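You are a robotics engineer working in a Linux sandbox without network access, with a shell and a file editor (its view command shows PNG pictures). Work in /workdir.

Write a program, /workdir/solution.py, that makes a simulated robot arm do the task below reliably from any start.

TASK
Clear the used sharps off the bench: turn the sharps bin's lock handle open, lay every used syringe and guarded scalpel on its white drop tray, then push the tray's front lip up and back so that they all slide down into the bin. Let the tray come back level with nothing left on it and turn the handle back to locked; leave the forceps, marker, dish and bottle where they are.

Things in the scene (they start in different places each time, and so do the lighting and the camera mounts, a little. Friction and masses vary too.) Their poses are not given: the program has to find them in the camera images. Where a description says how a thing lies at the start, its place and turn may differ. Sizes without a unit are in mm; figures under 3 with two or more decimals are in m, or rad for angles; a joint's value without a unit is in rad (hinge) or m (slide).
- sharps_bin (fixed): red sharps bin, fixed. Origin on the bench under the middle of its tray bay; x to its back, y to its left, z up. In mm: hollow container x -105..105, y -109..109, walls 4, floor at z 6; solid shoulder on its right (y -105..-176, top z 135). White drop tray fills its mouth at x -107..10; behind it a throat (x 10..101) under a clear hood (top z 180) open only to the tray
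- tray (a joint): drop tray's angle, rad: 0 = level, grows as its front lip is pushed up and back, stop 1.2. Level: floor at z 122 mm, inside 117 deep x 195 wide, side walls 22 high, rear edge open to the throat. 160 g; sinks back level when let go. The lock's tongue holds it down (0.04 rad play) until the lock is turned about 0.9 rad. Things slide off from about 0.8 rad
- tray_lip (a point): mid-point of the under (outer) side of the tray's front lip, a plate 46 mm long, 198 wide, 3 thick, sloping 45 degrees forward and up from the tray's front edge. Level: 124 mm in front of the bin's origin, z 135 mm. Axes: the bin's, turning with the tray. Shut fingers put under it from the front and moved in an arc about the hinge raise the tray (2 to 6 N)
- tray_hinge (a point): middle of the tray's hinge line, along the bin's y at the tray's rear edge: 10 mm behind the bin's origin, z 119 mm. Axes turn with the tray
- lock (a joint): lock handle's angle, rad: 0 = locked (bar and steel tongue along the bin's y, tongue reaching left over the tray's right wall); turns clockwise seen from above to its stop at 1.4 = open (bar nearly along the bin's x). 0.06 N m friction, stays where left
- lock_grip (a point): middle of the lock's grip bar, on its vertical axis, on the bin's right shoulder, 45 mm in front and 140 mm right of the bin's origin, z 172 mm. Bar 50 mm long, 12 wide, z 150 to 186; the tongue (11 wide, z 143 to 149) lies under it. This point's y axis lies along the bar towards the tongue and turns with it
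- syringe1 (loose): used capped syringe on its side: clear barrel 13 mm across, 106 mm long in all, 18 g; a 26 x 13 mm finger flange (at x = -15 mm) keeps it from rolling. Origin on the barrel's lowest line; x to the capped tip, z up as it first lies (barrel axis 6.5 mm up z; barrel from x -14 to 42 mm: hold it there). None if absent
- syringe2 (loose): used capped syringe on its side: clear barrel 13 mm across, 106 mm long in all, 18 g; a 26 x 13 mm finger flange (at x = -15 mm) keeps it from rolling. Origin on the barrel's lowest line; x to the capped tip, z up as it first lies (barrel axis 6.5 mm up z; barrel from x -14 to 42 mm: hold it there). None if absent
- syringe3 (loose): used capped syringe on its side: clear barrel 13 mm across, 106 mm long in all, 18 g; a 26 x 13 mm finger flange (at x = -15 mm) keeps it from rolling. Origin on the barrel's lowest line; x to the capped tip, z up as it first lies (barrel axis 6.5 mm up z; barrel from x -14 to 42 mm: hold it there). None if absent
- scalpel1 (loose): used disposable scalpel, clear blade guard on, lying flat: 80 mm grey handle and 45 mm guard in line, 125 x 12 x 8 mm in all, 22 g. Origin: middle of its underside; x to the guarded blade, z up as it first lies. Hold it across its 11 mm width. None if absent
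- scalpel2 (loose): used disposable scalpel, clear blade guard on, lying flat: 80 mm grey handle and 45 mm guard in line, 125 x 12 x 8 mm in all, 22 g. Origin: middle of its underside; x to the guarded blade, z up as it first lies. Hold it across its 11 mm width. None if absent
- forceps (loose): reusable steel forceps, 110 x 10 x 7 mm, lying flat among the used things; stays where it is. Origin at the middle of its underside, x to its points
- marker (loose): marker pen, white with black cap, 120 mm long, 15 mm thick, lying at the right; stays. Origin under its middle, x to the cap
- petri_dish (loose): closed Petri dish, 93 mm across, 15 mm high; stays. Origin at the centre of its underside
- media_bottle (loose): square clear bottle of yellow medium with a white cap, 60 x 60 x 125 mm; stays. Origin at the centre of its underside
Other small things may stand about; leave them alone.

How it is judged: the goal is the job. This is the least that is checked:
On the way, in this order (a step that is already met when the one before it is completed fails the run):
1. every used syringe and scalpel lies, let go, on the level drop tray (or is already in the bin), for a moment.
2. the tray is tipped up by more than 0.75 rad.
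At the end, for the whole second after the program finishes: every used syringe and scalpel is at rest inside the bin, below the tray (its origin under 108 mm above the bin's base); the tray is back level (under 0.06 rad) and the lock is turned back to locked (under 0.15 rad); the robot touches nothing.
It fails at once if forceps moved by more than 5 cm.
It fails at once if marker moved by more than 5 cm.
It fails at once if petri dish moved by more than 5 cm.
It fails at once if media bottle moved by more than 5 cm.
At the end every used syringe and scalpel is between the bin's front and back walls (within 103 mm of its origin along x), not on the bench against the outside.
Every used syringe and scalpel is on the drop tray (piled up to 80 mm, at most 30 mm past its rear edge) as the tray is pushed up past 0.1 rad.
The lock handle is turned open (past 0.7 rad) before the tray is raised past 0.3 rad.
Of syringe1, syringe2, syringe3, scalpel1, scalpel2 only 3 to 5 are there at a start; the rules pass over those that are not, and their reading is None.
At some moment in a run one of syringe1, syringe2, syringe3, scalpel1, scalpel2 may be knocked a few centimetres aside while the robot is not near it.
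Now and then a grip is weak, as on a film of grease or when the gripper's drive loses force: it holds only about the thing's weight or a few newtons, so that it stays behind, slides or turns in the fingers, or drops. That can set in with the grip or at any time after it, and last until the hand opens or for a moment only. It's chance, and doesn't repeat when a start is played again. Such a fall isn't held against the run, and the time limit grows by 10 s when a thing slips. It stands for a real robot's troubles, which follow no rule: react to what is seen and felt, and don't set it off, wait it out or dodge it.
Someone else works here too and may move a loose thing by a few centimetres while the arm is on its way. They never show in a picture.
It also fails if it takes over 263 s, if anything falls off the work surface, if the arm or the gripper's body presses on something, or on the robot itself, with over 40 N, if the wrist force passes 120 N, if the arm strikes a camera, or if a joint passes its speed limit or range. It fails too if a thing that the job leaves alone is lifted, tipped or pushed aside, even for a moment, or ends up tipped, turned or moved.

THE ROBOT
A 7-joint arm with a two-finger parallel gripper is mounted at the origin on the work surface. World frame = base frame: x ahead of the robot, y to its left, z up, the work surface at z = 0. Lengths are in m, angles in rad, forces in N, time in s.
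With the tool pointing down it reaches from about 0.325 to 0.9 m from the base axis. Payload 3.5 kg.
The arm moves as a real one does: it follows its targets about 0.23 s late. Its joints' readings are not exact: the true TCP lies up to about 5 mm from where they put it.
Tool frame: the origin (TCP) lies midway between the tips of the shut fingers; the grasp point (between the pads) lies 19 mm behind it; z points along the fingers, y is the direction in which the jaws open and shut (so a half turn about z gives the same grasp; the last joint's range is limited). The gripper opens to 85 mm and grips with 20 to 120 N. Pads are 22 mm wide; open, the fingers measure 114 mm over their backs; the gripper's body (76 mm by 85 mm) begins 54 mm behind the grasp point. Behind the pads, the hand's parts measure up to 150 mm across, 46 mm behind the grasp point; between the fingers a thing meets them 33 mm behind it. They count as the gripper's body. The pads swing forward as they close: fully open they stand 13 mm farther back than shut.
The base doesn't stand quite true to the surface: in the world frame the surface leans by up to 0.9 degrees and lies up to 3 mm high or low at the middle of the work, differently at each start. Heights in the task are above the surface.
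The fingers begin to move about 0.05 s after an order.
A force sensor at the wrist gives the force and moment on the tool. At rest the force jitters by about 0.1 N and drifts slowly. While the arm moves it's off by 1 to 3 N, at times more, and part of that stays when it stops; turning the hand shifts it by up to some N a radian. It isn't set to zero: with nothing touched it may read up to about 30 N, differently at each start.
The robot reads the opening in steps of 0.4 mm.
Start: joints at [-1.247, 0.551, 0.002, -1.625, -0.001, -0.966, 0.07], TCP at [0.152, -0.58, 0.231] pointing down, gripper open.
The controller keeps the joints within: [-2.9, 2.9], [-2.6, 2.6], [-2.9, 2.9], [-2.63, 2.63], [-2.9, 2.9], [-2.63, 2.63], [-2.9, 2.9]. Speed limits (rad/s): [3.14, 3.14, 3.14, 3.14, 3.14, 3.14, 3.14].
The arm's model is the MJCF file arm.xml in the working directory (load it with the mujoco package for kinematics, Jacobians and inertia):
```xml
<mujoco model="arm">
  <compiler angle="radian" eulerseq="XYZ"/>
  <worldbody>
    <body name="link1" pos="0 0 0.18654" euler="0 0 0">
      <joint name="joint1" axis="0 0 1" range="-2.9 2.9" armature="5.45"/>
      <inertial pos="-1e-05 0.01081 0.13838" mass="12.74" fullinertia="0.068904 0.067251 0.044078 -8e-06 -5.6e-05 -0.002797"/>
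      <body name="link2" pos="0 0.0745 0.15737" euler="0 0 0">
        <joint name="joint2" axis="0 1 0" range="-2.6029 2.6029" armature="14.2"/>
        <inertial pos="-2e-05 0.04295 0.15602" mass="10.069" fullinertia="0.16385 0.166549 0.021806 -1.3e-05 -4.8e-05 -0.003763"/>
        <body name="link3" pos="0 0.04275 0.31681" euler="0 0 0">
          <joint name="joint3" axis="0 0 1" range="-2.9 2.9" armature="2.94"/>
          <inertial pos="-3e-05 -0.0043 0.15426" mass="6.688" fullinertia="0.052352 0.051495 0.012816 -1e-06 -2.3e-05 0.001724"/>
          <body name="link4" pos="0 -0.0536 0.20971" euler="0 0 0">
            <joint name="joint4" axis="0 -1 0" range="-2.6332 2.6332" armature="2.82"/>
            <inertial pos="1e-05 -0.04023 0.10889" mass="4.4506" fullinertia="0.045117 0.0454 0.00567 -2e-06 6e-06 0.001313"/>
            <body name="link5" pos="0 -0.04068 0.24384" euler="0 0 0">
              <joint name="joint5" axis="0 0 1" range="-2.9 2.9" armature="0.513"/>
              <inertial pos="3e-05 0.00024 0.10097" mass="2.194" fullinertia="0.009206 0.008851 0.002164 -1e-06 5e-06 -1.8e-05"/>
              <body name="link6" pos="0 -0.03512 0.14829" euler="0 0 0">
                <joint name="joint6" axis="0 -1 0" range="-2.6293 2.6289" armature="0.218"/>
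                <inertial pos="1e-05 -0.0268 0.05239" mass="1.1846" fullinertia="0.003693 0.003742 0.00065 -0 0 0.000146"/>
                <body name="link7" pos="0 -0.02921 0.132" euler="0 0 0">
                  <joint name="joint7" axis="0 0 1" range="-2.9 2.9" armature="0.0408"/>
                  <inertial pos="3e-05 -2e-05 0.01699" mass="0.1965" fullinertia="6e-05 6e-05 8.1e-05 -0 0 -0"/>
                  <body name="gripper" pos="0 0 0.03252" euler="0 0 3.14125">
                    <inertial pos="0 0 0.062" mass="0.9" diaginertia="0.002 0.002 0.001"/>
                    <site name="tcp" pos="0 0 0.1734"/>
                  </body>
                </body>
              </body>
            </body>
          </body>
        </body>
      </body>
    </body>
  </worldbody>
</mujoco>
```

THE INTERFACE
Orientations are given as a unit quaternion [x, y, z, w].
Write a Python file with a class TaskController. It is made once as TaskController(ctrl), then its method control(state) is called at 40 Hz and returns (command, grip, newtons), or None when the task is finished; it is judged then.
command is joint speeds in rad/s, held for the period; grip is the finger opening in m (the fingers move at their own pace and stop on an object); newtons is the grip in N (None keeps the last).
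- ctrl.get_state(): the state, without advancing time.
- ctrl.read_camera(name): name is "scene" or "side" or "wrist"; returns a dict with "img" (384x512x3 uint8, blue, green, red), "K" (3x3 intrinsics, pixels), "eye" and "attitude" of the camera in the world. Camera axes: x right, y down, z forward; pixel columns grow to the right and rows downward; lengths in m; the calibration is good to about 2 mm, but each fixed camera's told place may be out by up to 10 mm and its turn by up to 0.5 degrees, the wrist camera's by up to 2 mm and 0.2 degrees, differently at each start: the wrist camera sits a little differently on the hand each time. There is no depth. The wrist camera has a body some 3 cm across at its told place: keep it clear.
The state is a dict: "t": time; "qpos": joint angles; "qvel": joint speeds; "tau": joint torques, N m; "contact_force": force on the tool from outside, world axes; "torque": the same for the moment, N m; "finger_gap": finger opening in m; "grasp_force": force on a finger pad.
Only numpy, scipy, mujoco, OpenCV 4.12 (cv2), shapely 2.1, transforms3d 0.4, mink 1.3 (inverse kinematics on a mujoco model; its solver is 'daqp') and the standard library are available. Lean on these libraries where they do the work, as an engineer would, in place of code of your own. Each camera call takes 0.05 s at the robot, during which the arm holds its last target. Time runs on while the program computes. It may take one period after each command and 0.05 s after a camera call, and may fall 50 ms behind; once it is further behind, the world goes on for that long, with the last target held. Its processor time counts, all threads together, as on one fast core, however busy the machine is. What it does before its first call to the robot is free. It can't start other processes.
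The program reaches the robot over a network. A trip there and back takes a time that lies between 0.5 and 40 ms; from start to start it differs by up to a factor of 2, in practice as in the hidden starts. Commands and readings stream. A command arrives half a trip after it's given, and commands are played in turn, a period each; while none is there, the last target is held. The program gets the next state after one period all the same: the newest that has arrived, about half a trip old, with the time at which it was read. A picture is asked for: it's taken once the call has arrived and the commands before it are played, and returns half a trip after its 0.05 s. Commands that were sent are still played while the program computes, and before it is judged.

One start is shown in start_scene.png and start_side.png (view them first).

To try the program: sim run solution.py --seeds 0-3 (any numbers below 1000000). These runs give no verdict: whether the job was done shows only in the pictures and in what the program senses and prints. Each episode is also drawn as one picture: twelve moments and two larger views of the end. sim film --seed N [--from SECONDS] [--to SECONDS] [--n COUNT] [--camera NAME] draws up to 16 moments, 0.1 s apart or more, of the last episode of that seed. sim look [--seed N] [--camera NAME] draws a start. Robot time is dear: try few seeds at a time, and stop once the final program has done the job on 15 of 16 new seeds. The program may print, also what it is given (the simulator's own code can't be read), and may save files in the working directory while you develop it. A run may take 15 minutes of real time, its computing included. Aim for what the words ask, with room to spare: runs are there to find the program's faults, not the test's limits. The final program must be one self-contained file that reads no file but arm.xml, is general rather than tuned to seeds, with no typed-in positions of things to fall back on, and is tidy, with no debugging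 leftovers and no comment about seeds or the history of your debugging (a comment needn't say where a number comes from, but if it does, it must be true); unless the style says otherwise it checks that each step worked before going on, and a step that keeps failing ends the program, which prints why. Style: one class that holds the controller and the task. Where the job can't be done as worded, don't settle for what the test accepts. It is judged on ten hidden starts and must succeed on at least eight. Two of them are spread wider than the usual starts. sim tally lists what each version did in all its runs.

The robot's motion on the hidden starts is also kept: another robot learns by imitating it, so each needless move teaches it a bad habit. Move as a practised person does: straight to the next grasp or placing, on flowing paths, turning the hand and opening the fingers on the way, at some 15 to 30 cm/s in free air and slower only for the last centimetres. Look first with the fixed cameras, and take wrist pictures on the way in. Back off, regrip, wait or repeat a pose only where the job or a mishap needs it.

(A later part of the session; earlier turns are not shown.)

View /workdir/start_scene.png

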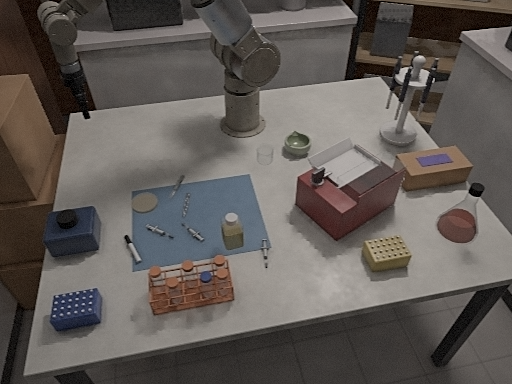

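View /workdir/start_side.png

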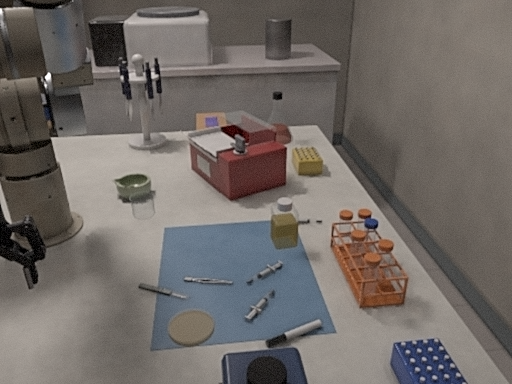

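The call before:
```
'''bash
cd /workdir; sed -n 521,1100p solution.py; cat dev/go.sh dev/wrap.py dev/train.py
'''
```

```text
                                              np.linalg.norm(steps[:, 3:], axis=1) / TURN_RATE))]
        ticks = np.linspace(0, times[-1], max(1, round(times[-1] / DT)) + 1)[1:]
        self.plan.extend(np.column_stack([np.interp(ticks, times, column) for column in path.T]))

    def steer(self, change):
        """Bends what is left of the plan so that it ends moved by change."""
        ticks = int(max(np.linalg.norm(change[:3]) / NEAR, np.linalg.norm(change[3:]) / TURN_RATE) / DT) + 1
        self.plan.extend([self.goal()] * (ticks - len(self.plan)))
        shares = np.minimum(np.arange(1, len(self.plan) + 1) / max(ticks, len(self.plan) // 2), 1)
        self.plan = deque(np.array(self.plan) + shares[:, None] * change)

    def halt(self, pose=None):
        """Drops the plan; given a pose, the target goes there at once."""
        self.plan.clear()
        if pose is not None:
            self.recent.extend([pose] * self.recent.maxlen)

    def is_moving(self, tolerance=0.002):
        return (bool(self.plan) or np.linalg.norm(self.tcp() - self.goal()[:3]) > tolerance
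                or np.abs(self.state["qvel"]).max() > 40 * tolerance)

    def follow(self):
        while self.plan:
            yield

    def settle(self, tolerance=0.002):
        yield from self.follow()
        for _ in range(round(0.9 / DT)):
            if not self.is_moving(tolerance):
                return
            yield

    def follow_until_contact(self, newtons, use_pads=True, abort=lambda: False):
        """Follows the plan to rest. True as soon as the wrist force changes by newtons or a pad touches."""
        forces = deque(maxlen=round(1.0 / DT))
        for _ in self.settle(0.003):
            forces.append(self.state["contact_force"])
            if np.linalg.norm(forces[-1] - np.median(forces, axis=0)) > newtons or (
                    use_pads and self.state["grasp_force"] > 1.0):
                return True
            if abort():
                break
            yield
        return False

    @staticmethod
    def wait(seconds):
        for _ in range(round(seconds / DT)):
            yield

    def shut_fingers(self):
        """Closes the fingers and waits until they have stopped."""
        self.opening = 0.0
        gaps = deque(maxlen=4)
        for tick in range(round(1.0 / DT)):
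            gaps.append(self.state["finger_gap"])
            if tick > 8 and max(gaps) - min(gaps) < 0.0005:
                return
            yield

    def open_fingers(self, opening):
        self.opening = opening
        for _ in range(round(0.6 / DT)):
            if self.state["finger_gap"] > opening - 0.004:
                return
            yield

    # ------------------------------------------------------------------ seeing the bin and the tall things

    def picture(self, name):
        """A white-balanced view; each camera's white is taken from the bench in its first picture."""
        shot = self.ctrl.read_camera(name)
        if name not in self.white:
            pixels = shot["img"][100:300:4, 130:380:4].reshape(-1, 3).astype(float)
            pixels = pixels[(pixels.min(axis=1) > 0.76 * pixels.max(axis=1)) & (pixels.max(axis=1) > 70)]
            self.white[name] = np.median(pixels / pixels.mean(axis=1, keepdims=True), axis=0)
        return SimpleNamespace(img=cv2.transform(shot["img"], np.diag(1 / self.white[name])), K=np.array(shot["K"]),
                               eye=np.array(shot["eye"]), axes=Rotation.from_quat(shot["attitude"]).as_matrix(),
                               gap=self.state["finger_gap"])

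    def survey_with_fixed_cameras(self):
        """Places the bin by its red silhouettes, and the tall things by their colours at 6 cm height, in both views."""
        views = [self.picture(name) for name in ("scene", "side")]
        reds = [(self.redness(view.img) > 0.03).astype(np.float32) for view in views]
        both = np.prod([self.on_map(view, red, 0.06) for view, red in zip(views, reds)], axis=0)
        column, row = cv2.minMaxLoc(cv2.blur(both, (45, 45)))[3]
        middle = MAP_CORNER + [column * MAP_CELL, row * MAP_CELL, 0.06]
        corners = [np.clip(self.project(view, middle).astype(int) - 90, 0, (332, 204)) for view in views]
        crops = [red[v:v + 180, u:u + 180] for red, (u, v) in zip(reds, corners)]
        parts = [self.grid(*box) for box in RED_BOXES] + [TRAY_CORNERS]

        def misfit(x):
            total = 0.0
            for view, corner, crop in zip(views, corners, crops):
                drawn = np.zeros(crop.shape, np.uint8)
                for part, value in zip(parts, (1, 1, 1, 0)):
                    self.fill(drawn, self.project(view, self.transform([x[0], x[1], 0, x[2]], part)) - corner, value)
                total -= (cv2.mean(crop, drawn)[0] - 0.45) * cv2.countNonZero(drawn) / (1.1 * crop.sum() + 1)
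            return total

        fits = []
        for yaw in np.arctan2(middle[1], middle[0]) + np.array([-0.3, 0.5]):
            guess = np.r_[self.transform([*middle, yaw], [0, 0.05, 0])[:2], yaw]
            simplex = np.vstack([guess, guess + np.diag([0.03, 0.03, 0.25])])
            fits.append(minimize(misfit, guess, method="Nelder-Mead", options=dict(initial_simplex=simplex, maxfev=70)))
        best = min(fits, key=lambda fit: fit.fun)
        if best.fun > -0.4:
            raise RuntimeError("the fixed cameras don't show the red bin")
        self.set_bin(np.array([best.x[0], best.x[1], 0, best.x[2]]))
        scene, side = (self.on_map(view, (self.warmth(view.img) > 0.03).astype(np.uint8), 0.06) for view in views)
        solid = cv2.morphologyEx(scene & side, cv2.MORPH_CLOSE, np.ones((7, 7)))
        self.coloured = cv2.morphologyEx(solid, cv2.MORPH_OPEN, np.ones((5, 5)))
        self.tall_zone = cv2.dilate(self.coloured, None, iterations=14)

    def refine_bin(self, views):
        """Fits the bin to its red edges and the lock's white collar. False if too little is seen."""
        turn = np.linspace(0, 2 * np.pi, 40, endpoint=False)
        radial = np.c_[np.cos(turn), np.sin(turn), 0 * turn]
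        rim = np.vstack([np.linspace(a, b, 20) for a, b, _ in RED_EDGES] + [0.022 * radial + [*LOCK_AXIS, 0.142]])
        outward = np.vstack([np.tile(normal, (20, 1)) for *_, normal in RED_EDGES] + [-radial])
        maps = [(self.redness(view.img), cv2.GaussianBlur(view.img[..., 2] - view.img[..., 1].astype(np.float32), (5, 5), 0.8),
                 self.past_hand(view)) for view in views]
        pose = self.bin
        for reach in (0.025, 0.008, 0.004):
            offsets = np.arange(-reach - 0.003, reach + 0.0031, 0.0005)
            edges = []
            for view, images in zip(views, maps):
                lines = self.project(view, self.transform(pose, rim[:, None] + offsets[:, None] * outward[:, None]))
                red, level, clear = (cv2.remap(image, lines.astype(np.float32), None, cv2.INTER_LINEAR) for image in images)
                drop = (level[:, 4:-8] - level[:, 8:-4]) * clear[:, :-12] * clear[:, 12:]
                drop *= (red[:, :-12] > 0.08) & (red[:, 12:] < 0.7 * red[:, :-12])
                found = drop.max(axis=1) > 6
                pixels = lines[np.arange(len(rim)), drop.argmax(axis=1) + 6]
                ends = [self.project(view, self.transform(pose, rim + s * np.cross(outward, [0, 0, 1]))) for s in (0, 1e-3)]
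                normals = (ends[1] - ends[0])[:, ::-1] * [1, -1]
                normals /= np.linalg.norm(normals, axis=1, keepdims=True)
                edges.append((view, rim[found], pixels[found], normals[found]))

            def residuals(x):
                errors = [((self.project(v, self.transform(x, p)) - seen) * n).sum(axis=1) for v, p, seen, n in edges]
                return np.concatenate(errors + [(x - self.bin) / [0.05, 0.05, 0.002, 0.1]])

            fit = least_squares(residuals, pose, loss="soft_l1", f_scale=0.5, x_scale=[1e-3, 1e-3, 1e-3, 0.01], max_nfev=6)
            pose = fit.x
        if np.sum(np.abs(fit.fun) < 1.2) < 25 * len(views):
            return False
        self.set_bin(pose)
        return True

    def set_bin(self, pose):
        self.bin = pose
        points = []
        for box in SOLID_BOXES:
            spacings = (0.012, 0.012, 0.03)
            block = self.grid(*(np.linspace(a, b, int(np.ceil((b - a) / s)) + 1) for (a, b), s in zip(box, spacings)))
            on_side = np.isclose(block[:, :2, None], box[:2]).any(axis=(1, 2))
            points.append(block[on_side])
        self.bin_points = self.in_world(np.vstack(points))

    def update_footprints(self, view, visible):
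        """Redraws the coloured things (bottle, rack, dish) where the view shows the bench."""
        warm = (self.warmth(view.img) > 0.022).astype(np.uint8) & visible
        levels = []
        for z in (0.008, 0.035):
            cells = cv2.morphologyEx(self.on_map(view, warm, z), cv2.MORPH_OPEN, np.ones((3, 3)))
            for contour in cv2.findContours(cells, cv2.RETR_EXTERNAL, cv2.CHAIN_APPROX_SIMPLE)[0]:
                hull = cv2.convexHull(contour)
                area = cv2.contourArea(hull) * MAP_CELL ** 2
                if area < 0.016:  # drops specks, and fills the part of the bottle that its cap hides
                    cv2.fillConvexPoly(cells, hull, int(area > 0.0008))
            levels.append(cv2.morphologyEx(cells, cv2.MORPH_CLOSE, cv2.getStructuringElement(cv2.MORPH_ELLIPSE, (11, 11))))
        foot, waist = levels
        known = cv2.erode(self.on_map(view, visible, 0.008) & self.on_map(view, visible, 0.035), None, iterations=3) > 0
        self.coloured[known] = (foot & (waist | (1 - self.tall_zone)))[known]

    # ------------------------------------------------------------------ seeing the sharps

    def sharps(self):
        return [thing for thing in self.things if thing.kind in SHARPS and thing.evidence > CERTAIN]

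    def update_bench(self, view):
        visible = self.visible(view, on_bin=False)
        self.update_footprints(view, visible)
        strong = cv2.morphologyEx((self.warmth(view.img) > 0.07).astype(np.uint8), cv2.MORPH_CLOSE, np.ones((11, 11)))
        visible &= 1 - strong
        known = [thing for thing in self.things if not thing.on_bin]
        height = 0.005 + self.bench_height(view.eye)
        found = yield from self.detect(view, height, visible, known)
        reachable = [thing for thing in found if 0.27 < np.hypot(*thing.place[:2]) < 0.9]
        self.merge(view, visible, known, reachable, on_bin=False)

    def update_bin_top(self, view):
        """Counts the sharps on the tray and notes those that have fallen onto the rest of the bin."""
        visible = self.visible(view, on_bin=True)
        known = [thing for thing in self.things if thing.on_bin]
        lanes = [SimpleNamespace(place=self.in_world([-0.053, y, BIN_TOP]), yaw=self.bin[3])
                 for y in np.arange(-0.075, 0.08, 0.015)]
        found = yield from self.detect(view, self.bin[2] + BIN_TOP + 0.003, visible, known + lanes)
        found = [thing for thing in found if thing.kind in SHARPS]
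        on_tray = [SimpleNamespace(lane=self.in_bin(t.place)[1]) for t in found if self.is_on_tray(t.place)]
        if len(on_tray) > len(self.laid):
            self.laid = on_tray
        handle = self.in_world([*LOCK_AXIS, 0])
        astray = [t for t in found if t.score > CERTAIN and self.in_bin(t.place)[1] < -0.11
                  and self.distance_from(t, handle) > 0.015]
        self.merge(view, visible, known, astray, on_bin=True)
        return len(on_tray)

    def is_on_tray(self, place):
        x, y, _ = self.in_bin(place)
        return -0.115 < x < 0.003 and abs(y) < 0.079

    def merge(self, view, visible, known, found, on_bin):
        """Updates the known things from one view. A thing that has left its place is sought nearby."""
        distance = lambda a, b: np.linalg.norm(a.place[:2] - b.place[:2])
        fresh = []
        for seen in found:
            same = [t for t in known if t.last_view is not view and distance(t, seen) < 0.03
                    and abs(np.sin(t.yaw - seen.yaw)) < 0.35]
            if same:
                self.absorb(min(same, key=lambda t: distance(t, seen)), seen, view)
            else:
                fresh.append(seen)
        for thing in known:
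            if thing.last_view is view or self.share_visible(view, visible, thing) < 0.6:
                continue
            moved = [s for s in fresh if s.kind == thing.kind and s.score > CERTAIN and distance(thing, s) < 0.1]
            if moved:
                seen = min(moved, key=lambda s: distance(thing, s))
                fresh.remove(seen)
                self.absorb(thing, seen, view)
            elif self.share_visible(view, visible, thing) > 0.95:
                thing.evidence = min(thing.evidence, 2.5 * CERTAIN) - CERTAIN
                if thing.evidence <= 0:
                    self.things.remove(thing)
                if thing.kind in SHARPS and 0 < thing.evidence <= CERTAIN:
                    self.lost_at.append(thing.place)
        for seen in fresh:
            thing = SimpleNamespace(key=object(), on_bin=on_bin, tries=0, evidence=0.0, votes=0.0)
            self.absorb(thing, seen, view)
            self.things.append(thing)

    @staticmethod
    def absorb(thing, seen, view):
        """Takes a thing's pose from the newest view; near views count most towards its kind."""
        thing.votes = thing.votes + seen.scores / np.linalg.norm(view.eye - seen.place) ** 2
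        thing.kind = KINDS[np.argmax(thing.votes)]
        thing.evidence += seen.score
        thing.place, thing.yaw, thing.last_view = seen.place, seen.yaw, view

    def visible(self, view, on_bin):
        """The pixels of a wrist view that show the bench, or else the top of the bin, and not the hand."""
        parts = [self.in_world(part) for part in [self.grid(*box) for box in RED_BOXES] + [TRAY_CORNERS]]
        mask = np.full(view.img.shape[:2], int(not on_bin), np.uint8)
        if on_bin:
            parts = [self.in_world(self.grid((-0.16, 0.12), (-0.21, 0.13), [BIN_TOP]))]
        for part in parts:
            self.fill(mask, self.project(view, part), int(on_bin))
        return mask & self.past_hand(view)

    def past_hand(self, view):
        """The pixels of a wrist view that the hand doesn't cover."""
        mask = np.ones(view.img.shape[:2], np.uint8)
        half, back = view.gap / 2, 0.0135 * (view.gap / 0.085) ** 2
        finger = np.array([(0.013, half - 0.002, 0.001 - back), (-0.013, half - 0.002, 0.001 - back),
                           (0.013, half + 0.010, 0.001 - back), (0.015, half + 0.026, -0.046 - back),
                           (-0.02, half + 0.002, -0.05), (0.012, 0.08, -0.085), (-0.02, 0.08, -0.1), (-0.02, 0.01, -0.09)])
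        on_hand = SimpleNamespace(K=view.K, eye=CAMERA_PLACE, axes=CAMERA_AXES)
        for side in (1, -1):
            self.fill(mask, self.project(on_hand, finger * [1, side, 1]), 0)
        mask[333:] = 0
        return mask
< truncated lines 273-343 >
... row, column = ((weights * index).sum() for index in np.indices(weights.shape))
            angle = yaw + np.interp(turn, range(3), turns)
            middle = self.transform([*place, angle], [0.002 * (column - slide_x), 0.002 * (row - slide_y), 0])
            return SimpleNamespace(key=object(), kind=KINDS[kind], score=scores[kind], scores=scores, place=middle,
                                   yaw=(angle + flipped * np.pi + np.pi) % (2 * np.pi) - np.pi)

        marker = KINDS.index("marker")
        if scores[marker] > 0:  # its shadow can pass for a thinner thing, so the black cap decides
            seen = as_kind(marker)
            strip = self.rectify(view, view.img, seen.place, seen.yaw, (110, 9), 0.001)
            if np.median(strip[:, 80:]) < 0.6 * np.median(strip[:, :70]):
                scores[marker] = scores.max() + 1
        return as_kind(scores.argmax())

    @staticmethod
    def features(patch):
        """Edges across and along a patch, local brightness and local colour, at half its resolution."""
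        image = cv2.GaussianBlur(cv2.log(patch.astype(np.float32) + 20), (5, 5), 0.8)
        mean = np.full((1, 3), 1 / 3)
        across, along = (cv2.transform(cv2.Sobel(image, -1, *order, scale=1 / 8) ** 2, mean) for order in ((1, 0), (0, 1)))
        energy = across + along + 0.02 ** 2
        light, colour = cv2.transform(image, mean), image[..., 2] - image[..., 0]
        maps = [1.5 * across / energy, 0.7 * along / energy,
                0.8 * np.tanh((light - cv2.GaussianBlur(light, (0, 0), 3)) / 0.06),
                0.6 * np.tanh((colour - cv2.GaussianBlur(colour, (0, 0), 5)) / 0.1)]
        return cv2.resize(cv2.merge(maps), None, fx=0.5, fy=0.5, interpolation=cv2.INTER_AREA)

    @staticmethod
    def bar_spectrum(angle):
        """A filter for a bar 110 by 18 mm with nothing beside it."""
        y, x = np.mgrid[:SCAN_SIZE, :SCAN_SIZE] * SCAN_CELL - SCAN_SIZE // 2 * SCAN_CELL
        along, across = np.abs(x * np.cos(angle) + y * np.sin(angle)), np.abs(y * np.cos(angle) - x * np.sin(angle))
        within = lambda value, limit: np.clip((limit - value) / SCAN_CELL, 0, 1)
        core = within(along, 0.055) * within(across, 0.009)
        flanks = within(along, 0.055) * within(np.abs(across - 0.019), 0.006)
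        return cv2.dft(np.fft.ifftshift(core / core.sum() - flanks / flanks.sum()).astype(np.float32))

    # ------------------------------------------------------------------ training the network

    def train_network(self, samples=24000, units=64, steps=4000, batch=128):
        """One hidden layer, fitted by Adam. Its outputs are each kind either way round, then 'nothing'."""
        rng = np.random.default_rng(0)
        nothing = len(KINDS)
        labels = rng.choice(nothing + 1, samples, p=[0.11, 0.16, 0.12, 0.08, 0.53])
        data = np.empty((samples, PATCH_H // 2, PATCH_W // 2, 4), np.float16)
        for i, label in enumerate(labels):
            data[i] = self.features(self.draw_sample(rng, KINDS[label] if label < nothing else None))
        layers = (((data[0].size, units), 0.01), (units, 0), ((units, 2 * nothing + 1), 0.1), (2 * nothing + 1, 0))
        weights = [(scale * rng.standard_normal(shape)).astype(np.float32) for shape, scale in layers]
        means, squares = ([np.zeros_like(w) for w in weights] for _ in range(2))
        for step in range(steps):
            chosen = rng.integers(samples, size=batch)
            x, y = data[chosen].astype(np.float32), 2 * labels[chosen]
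            x[::2] = x[::2, ::-1]
            x[batch // 2:] = x[batch // 2:, :, ::-1]
            y[batch // 2:] += y[batch // 2:] < 2 * nothing
            x = x.reshape(batch, -1)
            hidden = np.maximum(x @ weights[0] + weights[1], 0)
            error = softmax(hidden @ weights[2] + weights[3], axis=1)
            error[np.arange(batch), y] -= 1
            error /= batch
            back = error @ weights[2].T * (hidden > 0)
            gradients = (x.T @ back, back.sum(axis=0), hidden.T @ error, error.sum(axis=0))
            for weight, gradient, mean, square in zip(weights, gradients, means, squares):
                gradient += 0.002 * weight
                mean += 0.1 * (gradient - mean)
                square += 0.01 * (gradient ** 2 - square)
                weight -= 1e-3 * (1 - step / steps) * mean / (np.sqrt(square) + 1e-6)
                weight[np.abs(weight) < 1e-12] = 0  # denormal numbers are slow
        return weights

    def draw_sample(self, rng, kind):
        """A patch with a thing of a kind in its middle, or with none there, on mat, bench or bin among clutter."""
        uniform, sign = rng.uniform, lambda: rng.choice((-1, 1))
        grounds = np.array([(140, 122, 105), (170, 170, 170), (65, 65, 130)]) * uniform(0.8, 1.15, (3, 1))
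        ground, other = rng.choice(grounds + rng.normal(0, 5, (3, 3)), 2, replace=False, p=(0.52, 0.41, 0.07))
        image = np.empty((2 * PATCH_H, 2 * PATCH_W, 3), np.uint8)
        image[:] = ground
        for _ in range(rng.choice((0, 0, 1, 1, 2)) if kind else rng.integers(4)):
            style = rng.choice(("edge", "shadow", "object"), p=(0.45, 0.25, 0.3))
            box = np.array([(-1, 0), (1, 0), (1, 1), (-1, 1)]) * (uniform(15, 200), sign() * uniform(8, 100))
            at, angle = (uniform(-70, 70), uniform(-18, 18)), rng.choice((rng.normal(0, 0.08), uniform(0, np.pi)))
            if kind and style == "object":
                side = sign()
                box = side * np.array([(0, 0), (60, 0), (60, 60), (0, 60)])
                at, angle = side * np.array([uniform(55, 70), uniform(-30, 10)]), uniform(-0.5, 0.5)
            colour = {"edge": other, "shadow": ground * uniform(0.65, 1.2), "object": uniform(20, 170) * uniform(0.6, 1.2, 3)}
            self.draw_part(image, box, at, angle, colour[style])
            if style == "shadow":
                image = cv2.blur(image, (int(uniform(4, 40)),) * 2)
        if kind:
            beside = ((uniform(-50, 50), sign() * uniform(13, 34)), rng.normal(0, 0.12))
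            across = ((uniform(-70, 70), uniform(-60, 60)), uniform(0.4, 2.7))
            company = rng.random()
            if company < 0.32:
                self.draw_thing(rng, image, ground, rng.choice(KINDS), *(beside if company < 0.22 else across))
            self.draw_thing(rng, image, ground, kind, uniform(-1.2, 1.2, 2), uniform(-0.04, 0.04))
        elif rng.random() < 0.65:
            off_centre = [((sign() * uniform(8, 70), uniform(-4, 4)), uniform(-0.08, 0.08)),
                          ((uniform(-25, 25), sign() * uniform(4.5, 16)), uniform(-0.1, 0.1)),
                          ((uniform(-50, 50), uniform(-15, 15)), sign() * 6 * uniform(0.14, 0.5) ** 2)]
            self.draw_thing(rng, image, ground, rng.choice(KINDS), *off_centre[rng.choice(3, p=(0.45, 0.3, 0.25))])
        image = cv2.resize(image, (PATCH_W, PATCH_H), interpolation=cv2.INTER_AREA) * np.float32(uniform(0.65, 1.2))
        image += uniform(2, 9) * rng.standard_normal((PATCH_H, PATCH_W, 1), np.float32)
        return np.clip(cv2.GaussianBlur(image, (0, 0), sigmaX=uniform(0.5, 2.2), sigmaY=uniform(0.5, 1.9)), 0, 255)

    def draw_thing(self, rng, image, ground, kind, at, angle):
        """Draws a thing's shadow, its side and its top."""
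        scale = (rng.uniform(0.96, 1.04), rng.uniform(0.82, 1.08))
        parts = [(np.array([(x0, -w0), (x1, -w1), (x1, w1), (x0, w0)]) * scale, 160 * rng.uniform(dark, light), opacity)
                 for x0, x1, w0, w1, dark, light, opacity in OUTLINES[kind]]
        shadow, fall = np.zeros_like(image), rng.normal(0, 4.5 if kind == "marker" else 2.8, 2)
        for corners, _, opacity in parts:
            self.draw_part(shadow, corners, at + fall, angle, [255 * opacity] * 3)
        shadow = cv2.blur(cv2.dilate(shadow, None, iterations=rng.integers(4)), (int(rng.uniform(2, 12)),) * 2)
        image -= cv2.multiply(image, shadow, scale=rng.uniform(0.05, 0.6) / 255)
        lean, tint = rng.normal(0, 1.5, 2), 1 + rng.normal(0, 0.015, 3)
        for shift, shade in ((-lean, rng.uniform(0.45, 1)), (lean, rng.uniform(0.88, 1.22))):
            for corners, grey, opacity in parts:
                self.draw_part(image, corners, at + shift, angle, opacity * grey * shade * tint + (1 - opacity) * ground)

    @staticmethod
    def draw_part(image, corners, at, angle, colour):
        """Fills a polygon given in mm from the middle of an image with two pixels to the mm."""
        c, s = np.cos(angle), np.sin(angle)
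        pixels = 2 * (corners @ [[c, s], [-s, c]] + at) + (PATCH_W - 0.5, PATCH_H - 0.5)
        cv2.fillConvexPoly(image, (16 * pixels).astype(np.int32), [float(v) for v in colour], shift=4)

    # ------------------------------------------------------------------ geometry and image helpers

    @staticmethod
    def axes(pose):
        c, s = np.cos(pose[3]), np.sin(pose[3])
        return cv2.Rodrigues(np.array([pose[4], pose[5], 0.0]))[0] @ [[c, s, 0], [s, -c, 0], [0, 0, -1]]

    @staticmethod
    def tilt(yaw, pitch, roll):
        """The lean of a hand pitched about its jaw axis and rolled about the axis of what it holds."""
        return roll * np.array([np.cos(yaw), np.sin(yaw)]) + pitch * np.array([-np.sin(yaw), np.cos(yaw)])

    def backed_off(self, pose, distance):
        return np.r_[pose[:3] - distance * self.axes(pose)[:, 2], pose[3:]]

    @staticmethod
    def curve(*poses):
        """Points along the Bezier curve with these control poses."""
        share = np.linspace(0, 1, 25)[:, None]
        while len(poses) > 1:
            poses = [a + share * (b - a) for a, b in zip(poses, poses[1:])]
        return poses[0]

    @staticmethod
    def grid(xs, ys, zs):
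        return np.stack(np.meshgrid(xs, ys, zs), axis=-1).reshape(-1, 3)

    @staticmethod
    def transform(frame, points):
        c, s = np.cos(frame[3]), np.sin(frame[3])
        return np.asarray(points) @ [[c, s, 0], [-s, c, 0], [0, 0, 1]] + frame[:3]

    def in_world(self, points):
        return self.transform(self.bin, points)

    def in_bin(self, points):
        return self.transform([0, 0, 0, -self.bin[3]], points - self.bin[:3])

    def distance_from(self, thing, point):
        """Seen from above, from a thing's axis to a point."""
        along, across, _ = self.transform([0, 0, 0, -thing.yaw], point - thing.place)
        return np.hypot(max(abs(along) - 0.05, 0), across)

    @staticmethod
    def project(view, points):
        rays = (points - view.eye) @ view.axes
        return rays[..., :2] / np.maximum(rays[..., 2:], 0.01) * view.K.diagonal()[:2] + view.K[:2, 2]

    def rectify(self, view, image, centre, yaw, size, cell):
        """An image as seen from straight above on a level plane; masks are empty outside the picture."""
        corner, right, down = self.transform([*centre, yaw], cell * (np.array([(0, 0, 0), (1, 0, 0), (0, 1, 0)])
                                                                     - [(size[0] - 1) / 2, (size[1] - 1) / 2, 0]))
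        homography = view.K @ view.axes.T @ np.c_[right - corner, down - corner, corner - view.eye]
        border = cv2.BORDER_REPLICATE if image.ndim == 3 else cv2.BORDER_CONSTANT
        return cv2.warpPerspective(image, homography, size, flags=cv2.INTER_LINEAR | cv2.WARP_INVERSE_MAP, borderMode=border)

    def on_map(self, view, mask, z):
        centre = MAP_CORNER + np.r_[(np.array(MAP_SIZE) - 1) / 2 * MAP_CELL, z]
        return self.rectify(view, mask, centre, 0, MAP_SIZE, MAP_CELL)

    @staticmethod
    def map_points(cells):
        rows, columns = np.nonzero(cells)
        return MAP_CORNER + MAP_CELL * np.c_[columns, rows, 0 * rows]

    @staticmethod
    def fill(mask, pixels, value):
        cv2.fillConvexPoly(mask, cv2.convexHull((16 * pixels).astype(np.int32)), value, shift=4)

    @staticmethod
    def redness(image):
        blue, green, red = cv2.split(cv2.GaussianBlur(image, (5, 5), 0.8).astype(np.float32))
        return (red - green - 1.5 * np.maximum(green - blue, 0)) / (red + green + blue + 30)

    @staticmethod
    def warmth(image):
        """Positive for yellow, orange, beige and green; not for grey, blue or red."""
        blue, green, _ = cv2.split(cv2.blur(image, (3, 3)).astype(np.float32))
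        return (green - blue) / (green + blue + 20)
cd /workdir; cat solution.py dev/wrap.py > dev/t.py; sim run dev/t.py --seeds $1

_Base = TaskController
class _Ctrl:
    def __init__(s, c, owner): s.c = c; s.o = owner
    def get_state(s): return s.c.get_state()
    def read_camera(s, n):
        d = s.c.read_camera(n); s.o._pics.append(dict(d, name=n, st=s.o.state)); return d
class TaskController(_Base):
    def __init__(s, ctrl):
        s._pics = []; s._log = []; np.set_printoptions(precision=4, suppress=True, linewidth=200)
        super().__init__(_Ctrl(ctrl, s))
    def train_network(s):
        import pickle
        return pickle.load(open('/workdir/data/net2.pkl', 'rb'))
    def say(s, *a): print('%.2f' % s.state['t'], *a)
    def show(s): return ' '.join('%s(%.3f,%.3f,%.2f|%.0f%s)' % (t.kind[:2], *t.place[:2], t.yaw, t.evidence, 'B' * t.on_bin) for t in s.things)
    def transfer(s, item):
        s.say('transfer', item.kind, item.place, s.show() if not s.laid or item.tries else '')
        yield from super().transfer(item)
    def pick(s, item, g):
        r = yield from super().pick(item, g)
        s.say(' pick', r, 'gap %.4f' % s.state['finger_gap'], 'clr %.3f hold %.3f pitch %.2f roll %.2f yaw %.2f' % (g.clearance, g.hold, g.pitch, g.roll, g.pose[3]), 'h %.4f' % (s.touches[-1][2] if s.touches else 9), 'exp %.4f' % g.pose[2])
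        return r
    def look_at(s, p):
        yield from super().look_at(p); s.say(' looked', p, s.show(), 'laid', len(s.laid))
    def turn_lock(s, a, b):
        s.say('lock', s.bin, s.show() if b else '')
        yield from super().turn_lock(a, b)
    def empty_tray(s):
        s.say('tip', len(s.laid), s.show())
        yield from super().empty_tray()
    def detect(s, view, h, vis, known=()):
        r = yield from super().detect(view, h, vis, known)
        s._pics[-1].setdefault('det', []).extend((t.kind, t.score, t.place, t.yaw) for t in r)
        return r
    def control(s, st):
        import pickle, time
        t = time.process_time()
        try: out = super().control(st)
        except Exception:
            import traceback; print(traceback.format_exc()); out = None
        s._log.append(dict(st, qt=s.target.q, opening=s.opening, tcp=s.tcp(), raw=s.recent[-1], cpu=time.process_time() - t))
        if out is None:
            key = '%.4f' % s._pics[0]['eye'][0]
            pickle.dump(dict(log=s._log, pics=s._pics, bin=s.bin, coloured=s.coloured, tall=s.tall_zone), open('/workdir/data/run_%s.pkl' % key, 'wb')); print('key', key)
        return out
import sys,time,pickle; sys.path.insert(0,'/workdir')
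import solution
t=time.time(); c=solution.TaskController(None); print(time.time()-t); pickle.dump(c.network,open('/workdir/data/net2.pkl','wb'))
```

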